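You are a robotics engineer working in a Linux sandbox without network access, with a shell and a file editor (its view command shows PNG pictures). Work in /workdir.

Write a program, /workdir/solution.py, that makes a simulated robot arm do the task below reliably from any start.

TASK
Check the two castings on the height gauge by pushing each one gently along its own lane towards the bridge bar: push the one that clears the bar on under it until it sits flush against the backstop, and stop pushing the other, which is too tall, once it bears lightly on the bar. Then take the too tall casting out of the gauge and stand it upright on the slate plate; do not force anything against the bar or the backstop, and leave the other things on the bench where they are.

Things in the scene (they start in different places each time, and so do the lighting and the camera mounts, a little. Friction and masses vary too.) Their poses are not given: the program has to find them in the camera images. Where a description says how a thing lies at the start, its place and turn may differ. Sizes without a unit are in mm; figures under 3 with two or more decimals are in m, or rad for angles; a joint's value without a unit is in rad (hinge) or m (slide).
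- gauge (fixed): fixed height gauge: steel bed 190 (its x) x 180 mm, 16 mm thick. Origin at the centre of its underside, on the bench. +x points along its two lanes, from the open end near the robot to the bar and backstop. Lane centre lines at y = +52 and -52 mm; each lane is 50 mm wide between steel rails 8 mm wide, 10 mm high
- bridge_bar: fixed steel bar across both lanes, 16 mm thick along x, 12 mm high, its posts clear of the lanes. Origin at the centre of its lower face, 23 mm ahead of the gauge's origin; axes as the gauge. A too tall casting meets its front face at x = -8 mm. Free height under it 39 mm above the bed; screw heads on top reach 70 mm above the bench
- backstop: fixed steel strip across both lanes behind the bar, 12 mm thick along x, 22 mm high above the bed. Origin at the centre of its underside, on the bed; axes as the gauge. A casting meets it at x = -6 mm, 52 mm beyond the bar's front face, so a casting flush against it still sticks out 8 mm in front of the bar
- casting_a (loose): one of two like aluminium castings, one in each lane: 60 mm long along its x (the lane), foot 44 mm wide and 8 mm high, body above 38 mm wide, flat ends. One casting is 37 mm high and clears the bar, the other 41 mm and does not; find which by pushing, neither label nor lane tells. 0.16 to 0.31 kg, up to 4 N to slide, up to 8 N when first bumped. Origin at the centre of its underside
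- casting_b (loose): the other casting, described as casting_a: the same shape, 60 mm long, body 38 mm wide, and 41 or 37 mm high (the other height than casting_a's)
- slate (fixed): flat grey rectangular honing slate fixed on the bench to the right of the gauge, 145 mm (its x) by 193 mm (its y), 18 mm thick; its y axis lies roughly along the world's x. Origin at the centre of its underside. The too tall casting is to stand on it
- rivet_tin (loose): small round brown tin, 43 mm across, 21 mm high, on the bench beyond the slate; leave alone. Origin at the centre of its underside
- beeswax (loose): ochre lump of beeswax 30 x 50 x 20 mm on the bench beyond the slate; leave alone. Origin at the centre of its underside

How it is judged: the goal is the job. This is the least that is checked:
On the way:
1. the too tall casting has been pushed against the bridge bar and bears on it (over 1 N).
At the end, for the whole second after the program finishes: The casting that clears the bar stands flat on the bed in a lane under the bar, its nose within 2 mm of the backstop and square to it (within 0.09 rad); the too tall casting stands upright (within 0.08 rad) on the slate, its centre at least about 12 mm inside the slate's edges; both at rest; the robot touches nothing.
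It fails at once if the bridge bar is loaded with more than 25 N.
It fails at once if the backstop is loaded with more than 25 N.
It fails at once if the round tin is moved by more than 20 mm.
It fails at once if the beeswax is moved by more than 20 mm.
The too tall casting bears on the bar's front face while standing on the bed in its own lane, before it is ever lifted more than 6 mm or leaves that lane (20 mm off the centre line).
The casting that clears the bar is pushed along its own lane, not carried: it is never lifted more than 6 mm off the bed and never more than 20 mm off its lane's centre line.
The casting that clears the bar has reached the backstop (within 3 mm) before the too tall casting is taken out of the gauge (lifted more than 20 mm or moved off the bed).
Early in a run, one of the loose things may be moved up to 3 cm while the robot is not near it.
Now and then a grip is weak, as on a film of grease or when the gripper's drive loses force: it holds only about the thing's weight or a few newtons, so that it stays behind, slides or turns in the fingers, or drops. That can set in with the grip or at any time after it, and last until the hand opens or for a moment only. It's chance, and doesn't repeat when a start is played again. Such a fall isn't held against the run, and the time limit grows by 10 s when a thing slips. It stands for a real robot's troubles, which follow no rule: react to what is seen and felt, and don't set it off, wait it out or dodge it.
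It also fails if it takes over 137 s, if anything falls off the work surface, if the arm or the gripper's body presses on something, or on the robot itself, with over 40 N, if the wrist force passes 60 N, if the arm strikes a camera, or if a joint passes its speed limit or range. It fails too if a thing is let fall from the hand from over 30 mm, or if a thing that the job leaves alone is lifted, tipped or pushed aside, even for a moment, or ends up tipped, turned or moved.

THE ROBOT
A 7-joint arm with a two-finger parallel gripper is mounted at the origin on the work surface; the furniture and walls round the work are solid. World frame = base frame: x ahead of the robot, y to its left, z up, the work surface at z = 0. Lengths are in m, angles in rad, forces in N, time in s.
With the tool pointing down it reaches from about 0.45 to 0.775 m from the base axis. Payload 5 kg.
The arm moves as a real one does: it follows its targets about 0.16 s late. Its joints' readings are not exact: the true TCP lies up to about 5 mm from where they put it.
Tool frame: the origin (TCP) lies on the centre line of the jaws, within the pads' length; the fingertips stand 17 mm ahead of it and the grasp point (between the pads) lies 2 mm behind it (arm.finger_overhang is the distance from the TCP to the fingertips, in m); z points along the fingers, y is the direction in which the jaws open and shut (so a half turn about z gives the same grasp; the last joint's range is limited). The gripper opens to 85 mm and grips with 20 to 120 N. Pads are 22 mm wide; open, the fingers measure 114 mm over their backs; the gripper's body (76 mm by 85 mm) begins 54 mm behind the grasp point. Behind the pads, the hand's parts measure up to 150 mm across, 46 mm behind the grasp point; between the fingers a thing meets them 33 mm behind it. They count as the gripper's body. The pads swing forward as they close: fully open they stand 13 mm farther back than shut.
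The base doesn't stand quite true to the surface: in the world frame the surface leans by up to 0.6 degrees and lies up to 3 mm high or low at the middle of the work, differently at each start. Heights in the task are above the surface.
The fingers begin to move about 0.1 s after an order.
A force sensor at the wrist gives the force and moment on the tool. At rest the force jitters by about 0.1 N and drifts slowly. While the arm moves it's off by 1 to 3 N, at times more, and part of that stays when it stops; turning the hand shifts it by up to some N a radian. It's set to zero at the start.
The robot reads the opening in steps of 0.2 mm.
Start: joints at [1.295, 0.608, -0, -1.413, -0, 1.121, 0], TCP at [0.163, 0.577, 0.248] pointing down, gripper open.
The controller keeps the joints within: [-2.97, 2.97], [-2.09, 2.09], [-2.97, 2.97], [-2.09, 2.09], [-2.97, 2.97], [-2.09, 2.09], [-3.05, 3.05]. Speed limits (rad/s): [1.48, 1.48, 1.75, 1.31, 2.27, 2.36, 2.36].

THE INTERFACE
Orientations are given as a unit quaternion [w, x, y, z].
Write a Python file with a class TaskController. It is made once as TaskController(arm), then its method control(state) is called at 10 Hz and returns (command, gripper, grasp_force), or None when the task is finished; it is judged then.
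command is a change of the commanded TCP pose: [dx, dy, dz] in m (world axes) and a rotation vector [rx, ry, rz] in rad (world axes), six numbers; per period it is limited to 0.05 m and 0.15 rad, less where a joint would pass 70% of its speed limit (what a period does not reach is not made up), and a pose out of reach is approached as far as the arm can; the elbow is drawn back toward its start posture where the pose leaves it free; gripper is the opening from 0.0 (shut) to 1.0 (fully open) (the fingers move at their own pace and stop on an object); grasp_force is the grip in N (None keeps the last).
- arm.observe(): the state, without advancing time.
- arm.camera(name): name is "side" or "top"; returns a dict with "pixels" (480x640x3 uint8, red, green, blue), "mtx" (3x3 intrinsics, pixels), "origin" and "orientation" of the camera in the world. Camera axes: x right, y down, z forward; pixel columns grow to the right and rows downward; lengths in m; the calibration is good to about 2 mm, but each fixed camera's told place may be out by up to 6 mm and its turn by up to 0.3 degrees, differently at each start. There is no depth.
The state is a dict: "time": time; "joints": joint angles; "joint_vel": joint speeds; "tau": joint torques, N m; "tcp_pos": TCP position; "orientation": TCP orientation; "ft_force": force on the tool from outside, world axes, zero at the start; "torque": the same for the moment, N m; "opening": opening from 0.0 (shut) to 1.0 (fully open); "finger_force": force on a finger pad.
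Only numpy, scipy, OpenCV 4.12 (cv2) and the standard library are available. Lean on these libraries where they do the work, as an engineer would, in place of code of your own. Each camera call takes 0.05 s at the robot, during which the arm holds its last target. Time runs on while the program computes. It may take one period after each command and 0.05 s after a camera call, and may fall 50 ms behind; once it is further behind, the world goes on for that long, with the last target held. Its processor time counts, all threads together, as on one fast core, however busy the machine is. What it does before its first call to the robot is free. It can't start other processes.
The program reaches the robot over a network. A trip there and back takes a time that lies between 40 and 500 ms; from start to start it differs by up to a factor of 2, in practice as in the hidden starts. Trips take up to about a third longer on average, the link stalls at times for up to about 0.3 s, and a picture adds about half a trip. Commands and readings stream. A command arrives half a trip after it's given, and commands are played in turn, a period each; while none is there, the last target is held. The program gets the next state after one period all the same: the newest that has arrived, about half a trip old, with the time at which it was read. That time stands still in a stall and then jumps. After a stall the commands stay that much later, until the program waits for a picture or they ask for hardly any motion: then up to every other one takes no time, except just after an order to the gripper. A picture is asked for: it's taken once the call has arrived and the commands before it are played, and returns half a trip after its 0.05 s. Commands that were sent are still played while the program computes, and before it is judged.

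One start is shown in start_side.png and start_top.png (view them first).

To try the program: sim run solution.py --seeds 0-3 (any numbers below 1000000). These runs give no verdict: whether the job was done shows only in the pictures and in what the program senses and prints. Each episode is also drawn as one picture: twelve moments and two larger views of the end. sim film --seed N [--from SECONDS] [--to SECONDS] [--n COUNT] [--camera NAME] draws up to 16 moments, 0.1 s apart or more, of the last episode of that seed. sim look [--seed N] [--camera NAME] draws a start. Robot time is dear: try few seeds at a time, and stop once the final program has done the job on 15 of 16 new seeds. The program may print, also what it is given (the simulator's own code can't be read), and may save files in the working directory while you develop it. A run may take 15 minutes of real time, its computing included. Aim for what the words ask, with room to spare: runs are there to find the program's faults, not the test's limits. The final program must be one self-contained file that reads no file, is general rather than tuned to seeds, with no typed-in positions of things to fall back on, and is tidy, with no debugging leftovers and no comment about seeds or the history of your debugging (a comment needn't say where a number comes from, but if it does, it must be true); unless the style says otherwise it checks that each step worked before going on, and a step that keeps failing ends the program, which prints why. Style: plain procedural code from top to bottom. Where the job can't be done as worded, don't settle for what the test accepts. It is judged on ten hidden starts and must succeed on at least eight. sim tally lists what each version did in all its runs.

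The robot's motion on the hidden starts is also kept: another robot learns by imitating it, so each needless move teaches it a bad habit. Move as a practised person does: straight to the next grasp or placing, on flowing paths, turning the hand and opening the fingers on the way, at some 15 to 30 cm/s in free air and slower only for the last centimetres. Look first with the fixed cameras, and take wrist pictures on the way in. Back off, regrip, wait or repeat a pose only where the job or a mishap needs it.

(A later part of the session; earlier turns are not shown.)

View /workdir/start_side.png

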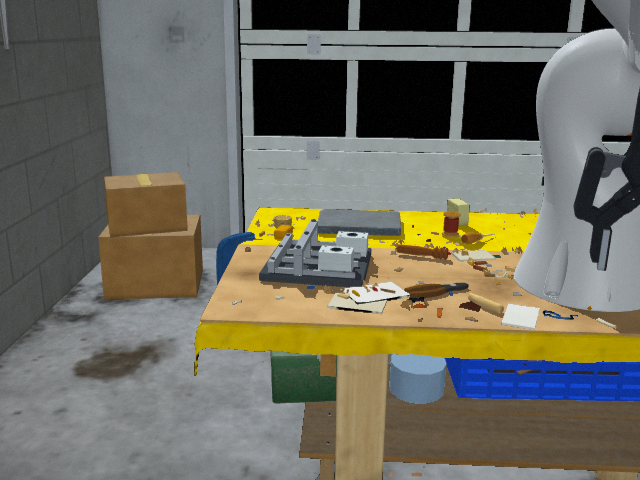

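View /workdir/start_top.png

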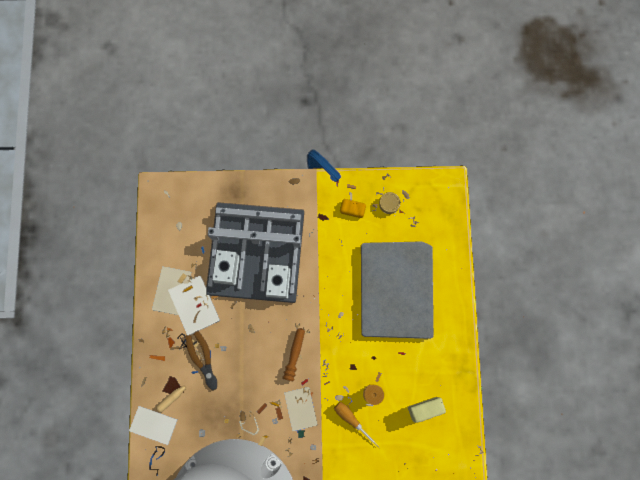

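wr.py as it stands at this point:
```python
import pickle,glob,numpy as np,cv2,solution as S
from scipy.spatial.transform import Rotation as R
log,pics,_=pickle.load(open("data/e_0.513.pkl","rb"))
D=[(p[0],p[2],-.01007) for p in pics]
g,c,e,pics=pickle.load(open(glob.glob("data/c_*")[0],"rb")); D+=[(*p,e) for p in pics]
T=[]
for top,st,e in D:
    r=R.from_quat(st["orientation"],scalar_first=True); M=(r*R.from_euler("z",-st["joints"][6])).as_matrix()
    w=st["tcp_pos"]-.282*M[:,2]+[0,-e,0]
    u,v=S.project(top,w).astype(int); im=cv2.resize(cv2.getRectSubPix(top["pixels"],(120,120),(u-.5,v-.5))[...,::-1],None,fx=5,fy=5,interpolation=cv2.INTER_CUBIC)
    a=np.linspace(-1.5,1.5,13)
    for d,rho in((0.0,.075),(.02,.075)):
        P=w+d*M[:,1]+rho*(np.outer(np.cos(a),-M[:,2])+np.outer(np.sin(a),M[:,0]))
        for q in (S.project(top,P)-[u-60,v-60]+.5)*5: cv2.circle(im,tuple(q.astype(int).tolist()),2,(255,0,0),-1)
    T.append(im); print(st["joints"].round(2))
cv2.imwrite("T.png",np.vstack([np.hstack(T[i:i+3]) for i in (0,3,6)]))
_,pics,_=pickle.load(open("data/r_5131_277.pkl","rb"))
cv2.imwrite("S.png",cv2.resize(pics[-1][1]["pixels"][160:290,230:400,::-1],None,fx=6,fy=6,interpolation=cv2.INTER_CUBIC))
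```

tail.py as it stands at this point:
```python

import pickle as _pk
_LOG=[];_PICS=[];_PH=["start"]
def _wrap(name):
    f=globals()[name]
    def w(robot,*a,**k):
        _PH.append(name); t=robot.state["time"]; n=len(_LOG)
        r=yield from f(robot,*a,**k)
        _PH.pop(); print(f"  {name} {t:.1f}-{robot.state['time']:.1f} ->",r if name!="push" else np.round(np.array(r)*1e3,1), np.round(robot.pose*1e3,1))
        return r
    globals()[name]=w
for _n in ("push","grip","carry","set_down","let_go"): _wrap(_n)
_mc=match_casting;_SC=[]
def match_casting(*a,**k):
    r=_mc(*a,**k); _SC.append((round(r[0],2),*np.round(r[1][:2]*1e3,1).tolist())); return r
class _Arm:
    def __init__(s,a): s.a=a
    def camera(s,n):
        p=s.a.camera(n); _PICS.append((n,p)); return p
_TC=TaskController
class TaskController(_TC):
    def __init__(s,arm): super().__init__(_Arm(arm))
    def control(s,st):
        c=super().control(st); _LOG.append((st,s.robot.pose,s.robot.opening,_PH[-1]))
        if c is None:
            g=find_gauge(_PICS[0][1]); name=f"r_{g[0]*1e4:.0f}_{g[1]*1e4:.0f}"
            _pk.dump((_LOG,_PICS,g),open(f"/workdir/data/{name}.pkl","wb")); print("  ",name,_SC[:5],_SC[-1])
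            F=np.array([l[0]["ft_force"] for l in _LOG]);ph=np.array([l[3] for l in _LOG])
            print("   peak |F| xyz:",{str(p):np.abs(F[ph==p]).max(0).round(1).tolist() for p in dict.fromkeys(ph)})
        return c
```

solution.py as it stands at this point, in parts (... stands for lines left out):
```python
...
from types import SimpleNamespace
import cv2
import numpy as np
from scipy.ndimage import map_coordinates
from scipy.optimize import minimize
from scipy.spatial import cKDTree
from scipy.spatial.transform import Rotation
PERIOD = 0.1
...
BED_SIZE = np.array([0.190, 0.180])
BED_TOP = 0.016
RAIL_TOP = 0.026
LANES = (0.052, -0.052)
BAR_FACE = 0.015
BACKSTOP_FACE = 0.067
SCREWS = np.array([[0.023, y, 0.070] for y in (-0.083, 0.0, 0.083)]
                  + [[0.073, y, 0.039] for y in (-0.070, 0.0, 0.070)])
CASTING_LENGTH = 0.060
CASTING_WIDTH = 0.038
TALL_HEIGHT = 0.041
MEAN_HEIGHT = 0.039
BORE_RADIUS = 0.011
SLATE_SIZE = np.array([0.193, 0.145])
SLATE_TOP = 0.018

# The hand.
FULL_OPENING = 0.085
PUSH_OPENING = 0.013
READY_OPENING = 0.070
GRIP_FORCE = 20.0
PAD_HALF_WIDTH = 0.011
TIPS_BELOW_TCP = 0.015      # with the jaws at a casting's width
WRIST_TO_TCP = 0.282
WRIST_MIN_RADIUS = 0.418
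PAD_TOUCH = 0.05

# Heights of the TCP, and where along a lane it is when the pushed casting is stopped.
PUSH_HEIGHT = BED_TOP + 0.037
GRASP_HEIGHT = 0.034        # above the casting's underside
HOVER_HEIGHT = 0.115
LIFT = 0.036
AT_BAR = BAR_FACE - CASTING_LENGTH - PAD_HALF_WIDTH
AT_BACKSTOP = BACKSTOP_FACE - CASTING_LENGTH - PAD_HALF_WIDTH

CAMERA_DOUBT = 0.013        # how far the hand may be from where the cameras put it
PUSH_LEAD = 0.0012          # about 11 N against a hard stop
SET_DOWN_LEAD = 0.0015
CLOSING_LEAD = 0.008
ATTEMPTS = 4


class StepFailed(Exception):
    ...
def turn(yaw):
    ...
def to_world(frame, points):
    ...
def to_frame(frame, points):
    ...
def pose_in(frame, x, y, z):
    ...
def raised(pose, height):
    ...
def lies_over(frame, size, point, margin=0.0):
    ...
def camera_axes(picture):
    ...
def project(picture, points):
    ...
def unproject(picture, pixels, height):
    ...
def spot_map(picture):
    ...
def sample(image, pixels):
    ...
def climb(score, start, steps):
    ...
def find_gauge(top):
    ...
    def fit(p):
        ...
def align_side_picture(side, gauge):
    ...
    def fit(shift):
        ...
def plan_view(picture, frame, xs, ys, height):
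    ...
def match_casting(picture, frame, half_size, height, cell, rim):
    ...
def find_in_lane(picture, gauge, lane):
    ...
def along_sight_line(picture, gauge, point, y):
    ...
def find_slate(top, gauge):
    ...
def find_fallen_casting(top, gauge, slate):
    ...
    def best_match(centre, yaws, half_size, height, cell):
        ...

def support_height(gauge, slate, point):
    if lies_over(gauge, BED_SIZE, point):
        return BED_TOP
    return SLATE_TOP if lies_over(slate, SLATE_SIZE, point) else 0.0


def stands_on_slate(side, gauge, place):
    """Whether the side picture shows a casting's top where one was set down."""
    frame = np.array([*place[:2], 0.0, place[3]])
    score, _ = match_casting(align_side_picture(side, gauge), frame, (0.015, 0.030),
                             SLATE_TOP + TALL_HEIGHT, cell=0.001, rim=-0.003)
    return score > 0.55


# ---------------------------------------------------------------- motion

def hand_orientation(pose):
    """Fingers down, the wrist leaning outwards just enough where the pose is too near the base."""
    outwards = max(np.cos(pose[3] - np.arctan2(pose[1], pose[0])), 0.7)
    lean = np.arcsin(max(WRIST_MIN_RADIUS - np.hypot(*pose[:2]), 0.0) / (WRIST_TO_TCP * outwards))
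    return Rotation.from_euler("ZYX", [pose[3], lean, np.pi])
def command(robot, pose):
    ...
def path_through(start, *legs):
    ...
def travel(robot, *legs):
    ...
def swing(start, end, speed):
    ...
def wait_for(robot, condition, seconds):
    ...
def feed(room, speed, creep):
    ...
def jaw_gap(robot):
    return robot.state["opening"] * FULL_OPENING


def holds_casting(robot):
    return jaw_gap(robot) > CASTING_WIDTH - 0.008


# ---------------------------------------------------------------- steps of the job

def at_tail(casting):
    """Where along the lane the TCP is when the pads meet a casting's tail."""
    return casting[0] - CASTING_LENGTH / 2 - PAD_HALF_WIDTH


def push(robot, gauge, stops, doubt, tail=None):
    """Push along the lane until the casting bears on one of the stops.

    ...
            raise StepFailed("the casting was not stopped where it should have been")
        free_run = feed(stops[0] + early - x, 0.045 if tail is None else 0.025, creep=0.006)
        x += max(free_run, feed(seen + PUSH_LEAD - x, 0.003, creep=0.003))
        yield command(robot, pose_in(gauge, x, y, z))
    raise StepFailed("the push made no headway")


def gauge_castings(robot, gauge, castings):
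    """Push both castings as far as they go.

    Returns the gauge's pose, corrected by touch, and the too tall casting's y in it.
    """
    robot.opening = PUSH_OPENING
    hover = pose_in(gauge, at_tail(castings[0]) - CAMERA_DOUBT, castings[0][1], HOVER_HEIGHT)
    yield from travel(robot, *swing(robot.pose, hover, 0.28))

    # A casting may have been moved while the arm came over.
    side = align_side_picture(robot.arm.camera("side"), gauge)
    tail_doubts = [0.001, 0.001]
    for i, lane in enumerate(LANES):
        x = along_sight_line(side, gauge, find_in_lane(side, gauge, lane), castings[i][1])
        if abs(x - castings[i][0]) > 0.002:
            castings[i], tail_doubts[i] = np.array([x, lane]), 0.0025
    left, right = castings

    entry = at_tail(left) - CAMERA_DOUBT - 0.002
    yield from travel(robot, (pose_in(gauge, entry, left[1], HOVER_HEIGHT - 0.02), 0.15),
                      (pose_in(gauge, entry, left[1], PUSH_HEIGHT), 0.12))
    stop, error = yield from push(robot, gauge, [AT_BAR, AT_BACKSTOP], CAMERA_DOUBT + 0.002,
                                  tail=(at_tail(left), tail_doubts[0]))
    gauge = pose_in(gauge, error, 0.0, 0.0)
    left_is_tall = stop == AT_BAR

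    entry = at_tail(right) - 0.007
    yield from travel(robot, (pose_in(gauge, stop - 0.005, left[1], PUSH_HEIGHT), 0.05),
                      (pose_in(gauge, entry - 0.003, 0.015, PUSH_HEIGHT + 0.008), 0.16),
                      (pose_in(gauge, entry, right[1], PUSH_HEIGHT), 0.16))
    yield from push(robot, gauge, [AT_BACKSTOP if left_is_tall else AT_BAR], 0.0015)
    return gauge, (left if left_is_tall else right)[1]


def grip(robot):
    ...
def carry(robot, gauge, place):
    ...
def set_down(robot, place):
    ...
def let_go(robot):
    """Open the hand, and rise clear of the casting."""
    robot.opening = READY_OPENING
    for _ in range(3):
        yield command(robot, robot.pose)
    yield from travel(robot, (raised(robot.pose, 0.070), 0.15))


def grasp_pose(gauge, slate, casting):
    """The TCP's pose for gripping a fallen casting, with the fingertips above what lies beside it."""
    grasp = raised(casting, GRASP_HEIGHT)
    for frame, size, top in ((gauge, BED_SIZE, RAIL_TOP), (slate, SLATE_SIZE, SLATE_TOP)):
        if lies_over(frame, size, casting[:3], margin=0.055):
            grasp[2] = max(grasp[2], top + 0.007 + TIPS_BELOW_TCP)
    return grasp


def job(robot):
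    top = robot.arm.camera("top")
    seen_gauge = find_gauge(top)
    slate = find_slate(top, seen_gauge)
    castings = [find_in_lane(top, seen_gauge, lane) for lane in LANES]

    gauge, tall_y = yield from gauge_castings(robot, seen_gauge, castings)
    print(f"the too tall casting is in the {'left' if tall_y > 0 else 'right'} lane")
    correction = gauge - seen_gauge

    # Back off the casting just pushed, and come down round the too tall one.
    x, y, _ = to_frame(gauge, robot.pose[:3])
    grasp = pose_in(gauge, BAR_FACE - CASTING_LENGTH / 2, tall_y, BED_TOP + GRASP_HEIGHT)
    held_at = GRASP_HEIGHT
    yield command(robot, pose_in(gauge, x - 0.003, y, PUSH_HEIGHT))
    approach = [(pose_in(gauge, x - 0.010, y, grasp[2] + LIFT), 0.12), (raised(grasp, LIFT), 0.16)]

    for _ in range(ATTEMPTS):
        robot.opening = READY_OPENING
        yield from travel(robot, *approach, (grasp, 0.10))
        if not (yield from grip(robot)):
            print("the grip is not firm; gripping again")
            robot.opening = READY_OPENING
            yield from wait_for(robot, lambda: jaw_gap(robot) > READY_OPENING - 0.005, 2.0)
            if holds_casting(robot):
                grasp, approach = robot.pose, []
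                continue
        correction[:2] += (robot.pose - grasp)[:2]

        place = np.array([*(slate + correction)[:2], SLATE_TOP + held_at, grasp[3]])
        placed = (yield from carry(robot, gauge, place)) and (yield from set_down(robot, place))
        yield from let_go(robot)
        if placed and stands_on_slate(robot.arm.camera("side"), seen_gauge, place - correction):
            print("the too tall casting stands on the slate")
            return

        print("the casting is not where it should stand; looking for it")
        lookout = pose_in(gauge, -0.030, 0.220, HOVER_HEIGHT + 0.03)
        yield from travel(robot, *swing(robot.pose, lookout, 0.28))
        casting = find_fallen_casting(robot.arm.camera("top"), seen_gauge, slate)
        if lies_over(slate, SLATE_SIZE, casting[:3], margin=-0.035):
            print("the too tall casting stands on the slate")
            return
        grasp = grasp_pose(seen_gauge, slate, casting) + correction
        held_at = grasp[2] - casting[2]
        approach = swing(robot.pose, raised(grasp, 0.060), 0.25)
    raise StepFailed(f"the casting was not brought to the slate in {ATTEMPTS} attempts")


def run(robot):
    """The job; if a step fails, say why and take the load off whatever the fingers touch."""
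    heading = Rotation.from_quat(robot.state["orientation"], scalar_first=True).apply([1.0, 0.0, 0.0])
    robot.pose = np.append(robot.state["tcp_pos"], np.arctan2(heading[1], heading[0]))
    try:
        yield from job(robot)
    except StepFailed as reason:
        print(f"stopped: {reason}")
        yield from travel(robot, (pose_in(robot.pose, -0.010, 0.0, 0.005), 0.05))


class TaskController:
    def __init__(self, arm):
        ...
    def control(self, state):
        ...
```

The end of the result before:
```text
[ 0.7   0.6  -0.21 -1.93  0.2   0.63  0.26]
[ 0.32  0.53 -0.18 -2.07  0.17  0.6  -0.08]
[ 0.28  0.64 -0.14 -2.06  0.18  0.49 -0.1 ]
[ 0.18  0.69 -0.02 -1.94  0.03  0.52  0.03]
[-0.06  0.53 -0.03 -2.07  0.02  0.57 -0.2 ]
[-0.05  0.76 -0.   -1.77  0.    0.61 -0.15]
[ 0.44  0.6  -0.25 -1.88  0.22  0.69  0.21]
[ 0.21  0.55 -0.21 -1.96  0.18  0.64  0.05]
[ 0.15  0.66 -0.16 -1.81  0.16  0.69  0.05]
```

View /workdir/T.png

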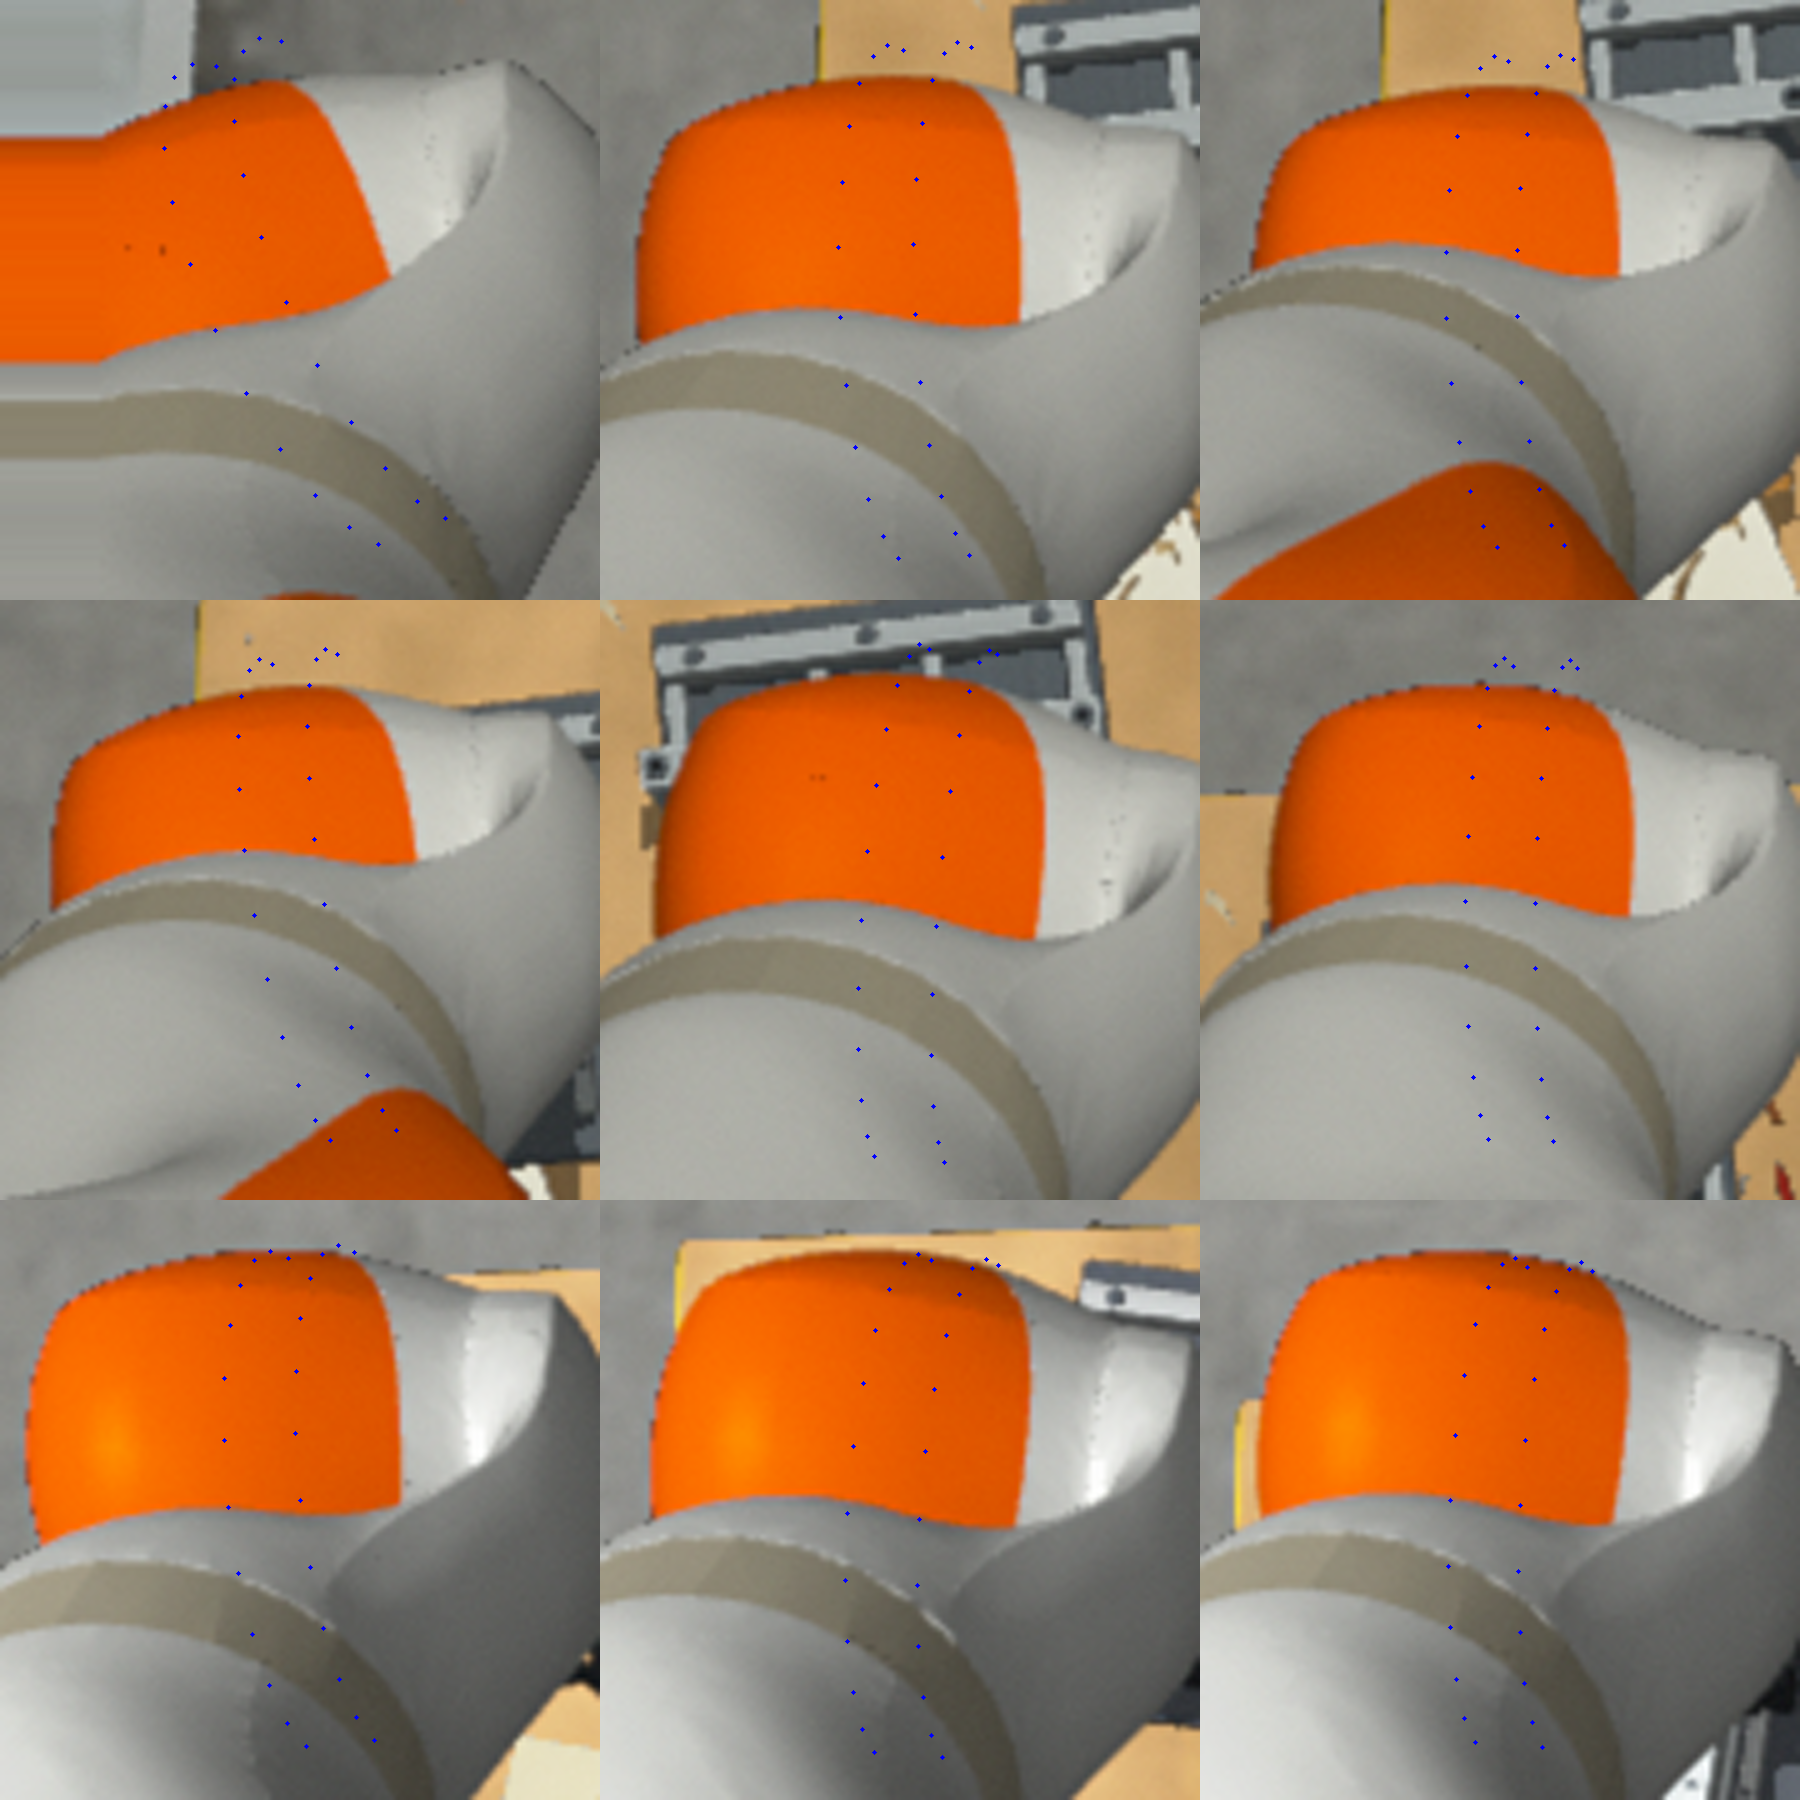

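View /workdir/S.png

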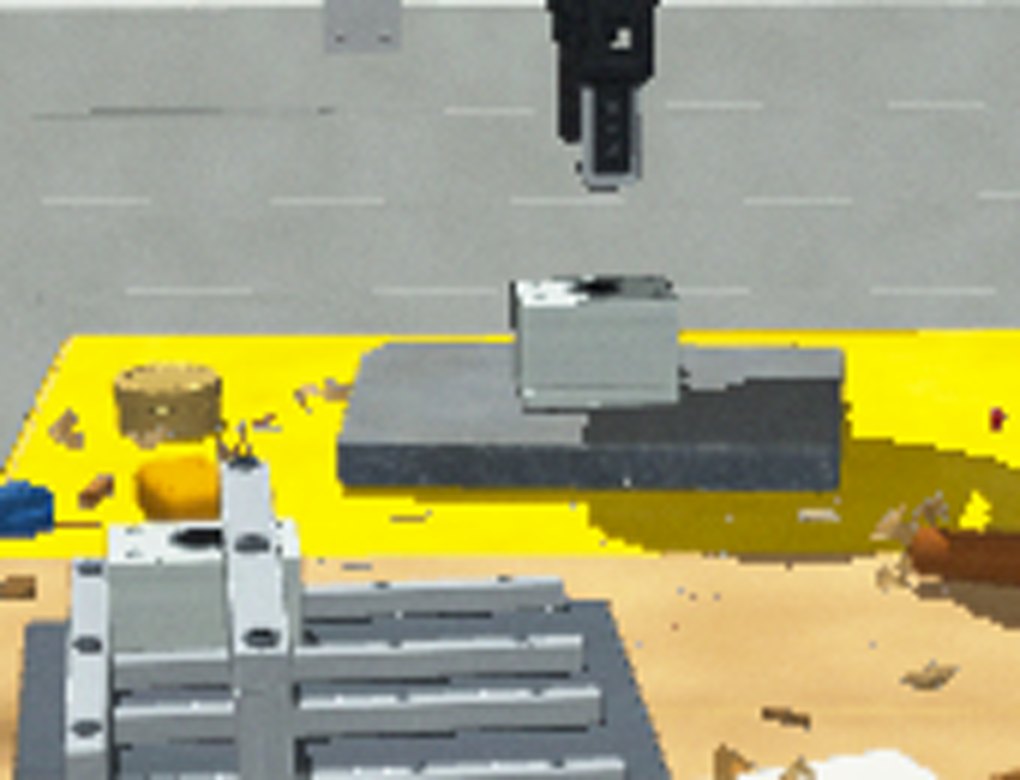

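```bash
cd /workdir; python3 - <<'E'
s=open("solution.py").read()
def rep(a,b):
    global s
    assert s.count(a)==1,a
    s=s.replace(a,b)
def between(a,b,new):
    global s
    i=s.index(a); j=s.index(b,i); s=s[:i]+new+s[j:]
rep("READY_OPENING = 0.070","READY_OPENING = 0.064")
rep("PAD_TOUCH = 0.05\n","""CAP_RIM_OFFSET = 0.047      # rim of the wrist's orange cap, along the sixth joint's axis
CAP_RIM_RADIUS = 0.065
PAD_TOUCH = 0.05
""")
rep("CASTING_WIDTH = 0.038\n","CASTING_WIDTH = 0.038\nFOOT_WIDTH = 0.044\n")
between("PUSH_LEAD =","ATTEMPTS","""HEIGHT_DOUBT = 0.004        # how much higher than reckoned the slate may be
PUSH_LEAD = 0.0012          # about 12 N against a hard stop
SET_DOWN_LEAD = 0.0007      # about 20 N, the arm being stiffer downwards
CLOSING_LEAD = 0.004
""")
between("def stands_on_slate","# ---------------------------------------------------------------- motion",'''def wrist_offset(top, state):
    """What to add to a place seen from above to get the arm's reading of it, across the arm.

    Compares the rim of the wrist's orange cap in the picture with where the joints put it.
    """
    hand = Rotation.from_quat(state["orientation"], scalar_first=True)
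    ahead, across, down = (hand * Rotation.from_euler("z", -state["joints"][6])).as_matrix().T
    angles = np.linspace(0.3, 0.7, 9)[:, None]
    rim = (state["tcp_pos"] - WRIST_TO_TCP * down + CAP_RIM_OFFSET * across
           + CAP_RIM_RADIUS * (np.sin(angles) * ahead - np.cos(angles) * down))
    shifts = np.linspace(-0.02, 0.02, 161)
    pixels = project(top, rim[:, None] + shifts[:, None] * across).astype(np.float32)
    colours = cv2.remap(top["pixels"], pixels, None, cv2.INTER_LINEAR).astype(float)
    blue_share = colours[..., 2] / (colours[..., 0] + 1)
    orange = np.median((blue_share < 0.45).mean(axis=1))
    if not 0.05 < orange < 0.95:
        raise StepFailed("the wrist is not seen where it should be")
    return -np.interp(orange, [0, 1], shifts[[0, -1]]) * across * [1, 1, 0]


def casting_underside(side, empty, pose, heights):
    """Height of the casting's lowest edge, from its outline in the side picture, or None if not seen.

    The casting is looked for about the given pose, at the given heights, level or turned in the
    fingers. Edges that also show in the empty picture are background. Only the casting's two ends
    are used, as the fingers may hide its middle.
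    """
    def gradient(picture):
        return cv2.Sobel(np.log(picture["pixels"].astype(np.float32) + 20), -1, 0, 1) / 4

    now, before = gradient(side), gradient(empty)
    edges = np.minimum(np.abs(now), np.abs(now - before)).mean(axis=2)
    edges /= edges + 0.15
    lines = [(CASTING_WIDTH / 2, TALL_HEIGHT), (-CASTING_WIDTH / 2, TALL_HEIGHT), (FOOT_WIDTH / 2, 0.0)]
    ends = np.outer([-1, 1], np.linspace(0.019, 0.027, 5)).ravel()
    outline = np.array([[x, y, z] for y, z in lines for x in ends])
    pivot = np.array([0.0, 0.0, TALL_HEIGHT - 0.010])
    shifts = np.array([[x, 0.0, z] for x in np.linspace(-0.004, 0.004, 5) for z in heights])
    fits = []
    for pitch in np.linspace(-0.4, 0.4, 9):
        turned = Rotation.from_euler("y", pitch).apply(outline - pivot) + pivot
        pixels = project(side, to_world(pose * [1, 1, 0, 1], turned + shifts[:, None]))
        scores = sample(edges, pixels).mean(axis=1) - 0.1 * abs(pitch)
        fits.append((scores.max(), shifts[scores.argmax(), 2] + turned[:, 2].min()))
    score, height = max(fits)
    return height if score > 0.25 else None


''')
between("def gauge_castings","def grasp_pose",'''def look_from_above_lane(robot, gauge, castings):
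    """Bring the hand over the left lane's entry, and look again now that it is near.

    Returns the side picture, the gauge's pose as the arm reads it across the lanes, and for each
    casting its y and the place of its tail with that place's doubt.
    """
    robot.opening = PUSH_OPENING
    hover = pose_in(gauge, at_tail(castings[0][0]) - CAMERA_DOUBT, castings[0][1], HOVER_HEIGHT)
    yield from travel(robot, *swing(robot.pose, raised(hover, 0.025), 0.28), (hover, 0.15))

    side = align_side_picture(robot.arm.camera("side"), gauge)
    entries = []
    for lane, (x, y) in zip(LANES, castings):
        x_now = along_sight_line(side, gauge, find_in_lane(side, gauge, lane), y)
        moved = abs(x_now - x) > 0.002
        entries.append((lane, at_tail(x_now), 0.002) if moved else (y, at_tail(x), 0.001))
    offset = wrist_offset(robot.arm.camera("top"), robot.arm.observe())
    return side, gauge + np.append(offset, 0.0), entries


def push_both(robot, gauge, entries):
    """Push both castings as far as they go.

    Returns the gauge's pose, corrected by touch, and the lane of the too tall casting.
    """
    (left_y, left_tail, tail_doubt), (right_y, right_tail, _) = entries
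    outwards = np.append(robot.pose[:2], [0.0, 0.0])
    outwards /= outwards[:3] @ turn(gauge[3])[:, 0]

    entry = left_tail - CAMERA_DOUBT - 0.002
    yield from travel(robot, (pose_in(gauge, entry, left_y, HOVER_HEIGHT - 0.02), 0.15),
                      (pose_in(gauge, entry, left_y, PUSH_HEIGHT), 0.12))
    stop, error = yield from push(robot, gauge, [AT_BAR, AT_BACKSTOP], CAMERA_DOUBT + 0.002,
                                  tail=(left_tail, tail_doubt))
    left_is_tall = stop == AT_BAR
    # The wrist's picture fixed the gauge across the arm, so what error is left lies along it.
    gauge = gauge + error * outwards

    entry = right_tail - 0.007
    yield from travel(robot, (pose_in(robot.pose, -0.006, 0.0, 0.0), 0.05),
                      (pose_in(gauge, entry - 0.003, 0.015, PUSH_HEIGHT + 0.008), 0.16),
                      (pose_in(gauge, entry, right_y, PUSH_HEIGHT), 0.16))
    yield from push(robot, gauge, [AT_BACKSTOP if left_is_tall else AT_BAR], 0.0015)
    return gauge, LANES[0] if left_is_tall else LANES[1]


def grip(robot, gap):
    """Close on the casting; returns whether it is held firmly.

    From the given gap on the jaws close warily, and if one pad touches first the hand centres itself
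    on the casting, which would otherwise be forced against a rail.
    """
    ahead, jaw_axis, _ = turn(robot.pose[3]).T
    robot.opening = gap
    moments = []
    for _ in range(round(8.0 / PERIOD)):
        moments.append(robot.state["torque"] @ ahead)
        if robot.state["finger_force"] > PAD_TOUCH or jaw_gap(robot) < CASTING_WIDTH + 0.005:
            break
        robot.opening = min(robot.opening, jaw_gap(robot) - CLOSING_LEAD)
        yield command(robot, robot.pose)

    off_centre = (jaw_gap(robot) - CASTING_WIDTH) / 2
    if robot.state["finger_force"] > PAD_TOUCH and off_centre > 0.001:
        side = np.sign(moments[-1] - np.median(moments[-5:]))
        yield from travel(robot, (robot.pose + np.append(side * off_centre * jaw_axis, 0.0), 0.05))
    robot.opening = 0.0
    yield from wait_for(robot, lambda: jaw_gap(robot) < CASTING_WIDTH + 0.0005 and is_firm(robot), 1.8)
    return holds_casting(robot) and is_firm(robot)


def carry(robot, gauge, above_slate):
    """Lift the casting and take it, clear of the bar, over the slate; returns whether it is still held."""
    start = robot.pose
    height = start[2] + LIFT
    x, y, _ = to_frame(gauge, start[:3])
    clear_y = -BED_SIZE[1] / 2 - 0.040
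    if y > clear_y and x < BAR_FACE:
        x = min(x, BAR_FACE - CASTING_LENGTH / 2 - 0.018)
        corners = [to_world(gauge, [x, y, height]), to_world(gauge, [x, clear_y, height])]
    else:
        corners = [raised(start, LIFT)[:3]]
    legs = [(np.append(corner, start[3]), speed) for corner, speed in zip(corners, (0.10, 0.22))]
    for pose in [*path_through(start, *legs, (above_slate, 0.22)), above_slate]:
        if not holds_casting(robot):
            return False
        yield command(robot, pose)
    return True


def set_down(robot, clearance):
    """Lower the casting, some clearance up, until the slate takes it; returns whether it is still held."""
    lowest = robot.pose[2] - LIFT - 0.010
    yield from travel(robot, (raised(robot.pose, -max(clearance - HEIGHT_DOUBT, 0.0)), 0.07))
    forces = []
    for _ in range(round(45.0 / PERIOD)):
        seen = robot.state["tcp_pos"][2]
        forces.append(robot.state["ft_force"][2])
        if not holds_casting(robot):
            return False
        if forces[-1] - np.median(forces) > 2.5 and seen < robot.pose[2] + 0.002 or seen < lowest:
            return True
        step = feed(robot.pose[2] - seen + SET_DOWN_LEAD, 0.003, creep=0.003)
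        yield command(robot, raised(robot.pose, -step))
    raise StepFailed("the casting could not be lowered onto the slate")


def let_go(robot):
    """Open the hand, and rise clear of the casting."""
    robot.opening = READY_OPENING
    for _ in range(2):
        yield command(robot, raised(robot.pose, 0.0002))
    yield from travel(robot, (raised(robot.pose, 0.070), 0.15))


''')
rep('''def at_tail(casting):
    """Where along the lane the TCP is when the pads meet a casting's tail."""
    return casting[0] - ''','''def at_tail(centre):
    """Where along the lane the TCP is when the pads meet the tail of a casting with this centre."""
    return centre - ''')
rep('''

# ---------------------------------------------------------------- steps''','''

def is_firm(robot):
    return robot.state["finger_force"] > 0.6 * GRIP_FORCE


# ---------------------------------------------------------------- steps''')
between("def job(","def run(",'''def job(robot):
    top = robot.arm.camera("top")
    seen_gauge = find_gauge(top)
    slate = find_slate(top, seen_gauge)
    castings = [find_in_lane(top, seen_gauge, lane) for lane in LANES]

    empty_slate, gauge, entries = yield from look_from_above_lane(robot, seen_gauge, castings)
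    gauge, tall_lane = yield from push_both(robot, gauge, entries)
    print(f"the too tall casting is in the {'left' if tall_lane > 0 else 'right'} lane")
    correction = gauge - seen_gauge

    # Back off the casting just pushed, and come down round the too tall one.
    grasp = pose_in(gauge, BAR_FACE - CASTING_LENGTH / 2, tall_lane, BED_TOP + GRASP_HEIGHT)
    hang, wary_gap = GRASP_HEIGHT, CASTING_WIDTH + 0.007
    yield command(robot, pose_in(robot.pose, -0.003, 0.0, 0.0))
    approach = [(pose_in(robot.pose, -0.007, 0.0, LIFT - 0.003), 0.12), (raised(grasp, LIFT), 0.16)]

    for _ in range(ATTEMPTS):
        robot.opening = READY_OPENING
        yield from travel(robot, *approach, (grasp, 0.10))
        gripped = yield from grip(robot, wary_gap)
        if not gripped and holds_casting(robot):
            print("the grip is weak; gripping again")
            robot.opening = READY_OPENING
            yield from wait_for(robot, lambda: jaw_gap(robot) > CASTING_WIDTH + 0.010, 2.0)
            grasp, approach = robot.pose, []
            continue

        place = np.array([*slate[:2], SLATE_TOP, grasp[3]])
        held = gripped and (yield from carry(robot, gauge, raised(place + correction, hang + CARRY_CLEARANCE)))
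        if held:
            # The casting may have slid down in the fingers.
            underside = casting_underside(robot.arm.camera("side"), empty_slate, place,
                                          np.arange(0.0, CARRY_CLEARANCE + 0.010, 0.0005) + SLATE_TOP)
            clearance = 0.0 if underside is None else min(underside - SLATE_TOP, CARRY_CLEARANCE)
            held = yield from set_down(robot, clearance)
        yield from let_go(robot)
        if held and casting_underside(robot.arm.camera("side"), empty_slate, place,
                                      np.arange(-0.006, 0.006, 0.0005) + SLATE_TOP) is not None:
            print("the too tall casting stands on the slate")
            return

        print("the casting is not where it should stand; looking for it")
        lookout = pose_in(gauge, -0.030, 0.220, HOVER_HEIGHT + 0.03)
        yield from travel(robot, *swing(robot.pose, lookout, 0.28))
        casting = find_fallen_casting(robot.arm.camera("top"), seen_gauge, slate)
        if lies_over(slate, SLATE_SIZE, casting[:3], margin=-0.035):
            print("the too tall casting stands on the slate")
            return
        grasp = grasp_pose(seen_gauge, slate, casting) + correction
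        hang, wary_gap = grasp[2] - casting[2], CASTING_WIDTH + 0.012
        approach = swing(robot.pose, raised(grasp, 0.060), 0.25)
    raise StepFailed(f"the casting was not brought to the slate in {ATTEMPTS} attempts")


''')
rep("LIFT = 0.036\n","LIFT = 0.036\nCARRY_CLEARANCE = 0.028     # of the casting over the slate; more than it can slide in the fingers\n")
rep("lowest = robot.pose[2] - LIFT - 0.010","lowest = robot.pose[2] - CARRY_CLEARANCE - 0.012")
rep('''    The casting is looked for about the given pose, at the given heights, level or turned in the
    fingers. Edges that also show in the empty picture are background. Only the casting's two ends
    are used, as the fingers may hide its middle.''','''    The casting is looked for about the given pose, at the given heights, level or turned in the
    fingers. An earlier, aligned picture of the empty place gives the calibration and tells which
    edges are background. Only the casting's two ends are used, as the fingers may hide its middle.''')
rep("pixels = project(side, to_world(pose *","pixels = project(empty, to_world(pose *")
open("solution.py","w").write(s)
E
cat > wf.py <<'E'
import pickle,glob,numpy as np,solution as S
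np.set_printoptions(suppress=True,precision=1,linewidth=200)
log,pics,_=pickle.load(open("data/e_0.513.pkl","rb"))
D=[(p[0],p[2],-.01007) for p in pics]
g,c,e,pics=pickle.load(open(glob.glob("data/c_*")[0],"rb")); D+=[(*p,e) for p in pics]
for r in (.05,.055,.06,.065,.07):
    S.CAP_RIM_RADIUS=r; print(r,np.array([S.wrist_offset(t,s)[1]-e for t,s,e in D])*1e3)
E
python3 wf.py
```

```text
0.05 [-6.3 -5.7 -5.5 -5.1 -4.4 -4.2 -5.8 -5.6 -4.6]
0.055 [-5.6 -5.5 -5.2 -5.1 -4.4 -4.2 -5.1 -4.8 -4.1]
0.06 [-4.7 -5.  -4.7 -4.8 -4.6 -4.4 -4.4 -4.3 -3.8]
0.065 [-4.  -5.  -4.5 -4.8 -5.4 -4.9 -3.6 -4.1 -3.8]
0.07 [-3.3 -5.  -4.7 -5.1 -5.9 -5.9 -3.1 -3.8 -3.3]
```

```bash
cd /workdir; sed -i 's/CAP_RIM_OFFSET = 0.047  /CAP_RIM_OFFSET = 0.0425 /; s/CAP_RIM_RADIUS = 0.065/CAP_RIM_RADIUS = 0.060/' solution.py
python3 - <<'E'
s=open("tail.py").read()
s=s.replace('''class _Arm:''','''_wo=wrist_offset
def wrist_offset(*a):
    r=_wo(*a); print("  wrist",(r*1e3).round(1)); return r
_cu=casting_underside
def casting_underside(*a):
    r=_cu(*a); print("  underside",r and round((r-SLATE_TOP)*1e3,1)); _CU.append(a); return r
_CU=[]
_lk=look_from_above_lane
def look_from_above_lane(*a):
    r=yield from _lk(*a); print("  entries",(np.array(r[2])*1e3).round(1).tolist(),"first",[round(at_tail(c[0])*1e3,1).item() for c in a[2]]); return r
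class _Arm:
    def observe(s): return s.a.observe()''')
s=s.replace("(_LOG,_PICS,g)","(_LOG,_PICS,g,_CU)").replace(",_SC[:5],_SC[-1])",",[x[0] for x in _SC[:4]],_SC[-1] if len(_SC)>4 else '')")
s=s.replace('''            F=np.array([l[0]["ft_force"] for l in _LOG]);ph=np.array([l[3] for l in _LOG])''','''            F=np.array([l[0]["ft_force"] for l in _LOG])@turn(g[3]);ph=np.array([l[3] for l in _LOG])''')
open("tail.py","w").write(s)
E
sed -i 's/log,pics,g=/log,pics,g,_=/' show.py; cat solution.py tail.py > dbg.py; sim run dbg.py --seeds 0,1,3,4 || sim run dbg.py --seeds 0-4
```

```text
seed 0: ran (30.28 s)
  peaks (forces smoothed over 0.04 s; joint_speed as a share of its limit): {'wrist_N': 31.16, 'joint_speed': 0.32}
  printed:
      wrist [-0.7 -4.3  0. ]
      entries [[53.5, -76.5, 1.0], [-51.5, -85.0, 1.0]] first [-76.5, -85.0]
      push 5.2-8.9 -> [-56.   -6.8] [ 468.8   14.1   53.  -181. ]
      push 10.1-14.2 -> [-4.  -0.1] [ 500.7 -100.1   53.  -181. ]
    the too tall casting is in the left lane
      grip 15.9-17.8 -> True [ 507.5    3.9   50.  -181. ]
      carry 17.8-20.2 -> True [ 373.1 -313.    80.  -181. ]
      underside 31.5
      set_down 20.2-27.2 -> True [ 373.1 -313.    49.8 -181. ]
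      let_go 27.2-28.2 -> None [ 373.1 -313.   120.2 -181. ]
      underside 4.5
    the too tall casting stands on the slate
       r_5205_-453 [0.96, 0.96, 0.76, 0.91] 
       peak |F| xyz: {'start': [10.6, 2.6, 11.0], 'push': [3.0, 2.1, 2.9], 'grip': [1.5, 1.6, 0.9], 'carry': [2.0, 2.0, 4.7], 'set_down': [1.5, 1.4, 2.6], 'let_go': [5.5, 1.5, 30.5]}
seed 1: ran (32.63 s)
  peaks (forces smoothed over 0.04 s; joint_speed as a share of its limit): {'wrist_N': 18.85, 'joint_speed': 0.3}
  printed:
      wrist [ -0.5 -10.    0. ]
      entries [[52.5, -90.5, 1.0], [-53.0, -84.0, 1.0]] first [-90.5, -84.0]
      push 5.5-11.1 -> [-56.    3.5] [456.1  64.6  53.  103.3]
      push 12.3-16.6 -> [-4.  -0.3] [518.4 -34.8  53.  103.3]
    the too tall casting is in the left lane
      grip 18.3-20.4 -> True [495.8  68.4  50.  103.3]
      carry 20.4-23.0 -> True [ 431.1 -312.8   80.   103.3]
      underside 27.0
      set_down 23.0-29.4 -> True [ 431.1 -312.8   52.2  103.3]
      let_go 29.4-30.4 -> None [ 431.1 -312.8  122.6  103.3]
      underside 2.0
    the too tall casting stands on the slate
       r_5131_277 [0.95, 0.95, 0.94, 0.91] 
       peak |F| xyz: {'start': [13.2, 1.7, 10.2], 'push': [4.7, 0.9, 2.4], 'grip': [1.2, 1.1, 0.8], 'carry': [2.1, 1.7, 5.2], 'set_down': [1.0, 0.6, 3.1], 'let_go': [3.6, 2.6, 18.7]}
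seed 3: ran (33.29 s)
  peaks (forces smoothed over 0.04 s; joint_speed as a share of its limit): {'wrist_N': 21.93, 'joint_speed': 0.31}
  printed:
      wrist [-0.2 -1.1  0. ]
      entries [[52.5, -97.5, 1.0], [-52.5, -79.5, 1.0]] first [-97.5, -79.5]
      push 5.6-11.1 -> [-56.   -1.5] [477.1  22.3  53.   -2.4]
      push 12.3-16.3 -> [-4.  -0.7] [528.2 -82.9  53.   -2.4]
    the too tall casting is in the left lane
      grip 18.0-20.0 -> True [517.   21.6  50.   -2.4]
      carry 20.0-22.3 -> True [ 452.5 -291.4   80.    -2.4]
      underside 30.0
      set_down 22.3-30.1 -> True [ 452.5 -291.4   50.    -2.4]
      let_go 30.1-31.1 -> None [ 452.5 -291.4  120.4   -2.4]
      underside 1.5
    the too tall casting stands on the slate
       r_5335_-293 [0.95, 0.95, 0.95, 0.86] 
       peak |F| xyz: {'start': [12.7, 1.6, 11.4], 'push': [4.7, 1.1, 3.8], 'grip': [0.7, 0.8, 0.7], 'carry': [1.4, 6.7, 6.3], 'set_down': [0.9, 0.7, 3.3], 'let_go': [3.9, 1.5, 21.3]}
seed 4: ran (32.38 s)
  peaks (forces smoothed over 0.04 s; joint_speed as a share of its limit): {'wrist_N': 20.37, 'joint_speed': 0.31}
  printed:
      wrist [-0.7 -4.8 -0. ]
      entries [[52.0, -81.5, 1.0], [-52.0, -74.5, 1.0]] first [-81.5, -74.5]
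      push 6.0-11.8 -> [-56.    3.8] [ 470.1   15.9   53.  -162.4]
      push 13.0-17.4 -> [-4.   0.1] [ 504.8  -94.3   53.  -162.4]
    the too tall casting is in the left lane
      grip 19.0-21.3 -> True [ 509.5   10.3   50.  -162.4]
      carry 21.3-23.7 -> True [ 413.7 -319.8   80.  -162.4]
      underside 29.0
      set_down 23.7-29.1 -> True [ 413.7 -319.8   52.6 -162.4]
      let_go 29.1-30.1 -> None [ 413.7 -319.8  123.  -162.4]
      underside 3.5
    the too tall casting stands on the slate
       r_5127_-389 [0.95, 0.95, 0.76, 0.91] 
       peak |F| xyz: {'start': [11.0, 3.3, 9.4], 'push': [4.1, 1.9, 2.8], 'grip': [0.7, 2.4, 0.6], 'carry': [1.1, 3.2, 4.8], 'set_down': [0.5, 1.4, 2.9], 'let_go': [3.6, 2.6, 20.5]}
seed 0 drawn, picture: /workdir/pics/film_20_0.png
seed 1 drawn, picture: /workdir/pics/film_20_1.png
seed 3 drawn, picture: /workdir/pics/film_20_3.png
seed 4 drawn, picture: /workdir/pics/film_20_4.png
4 run
```

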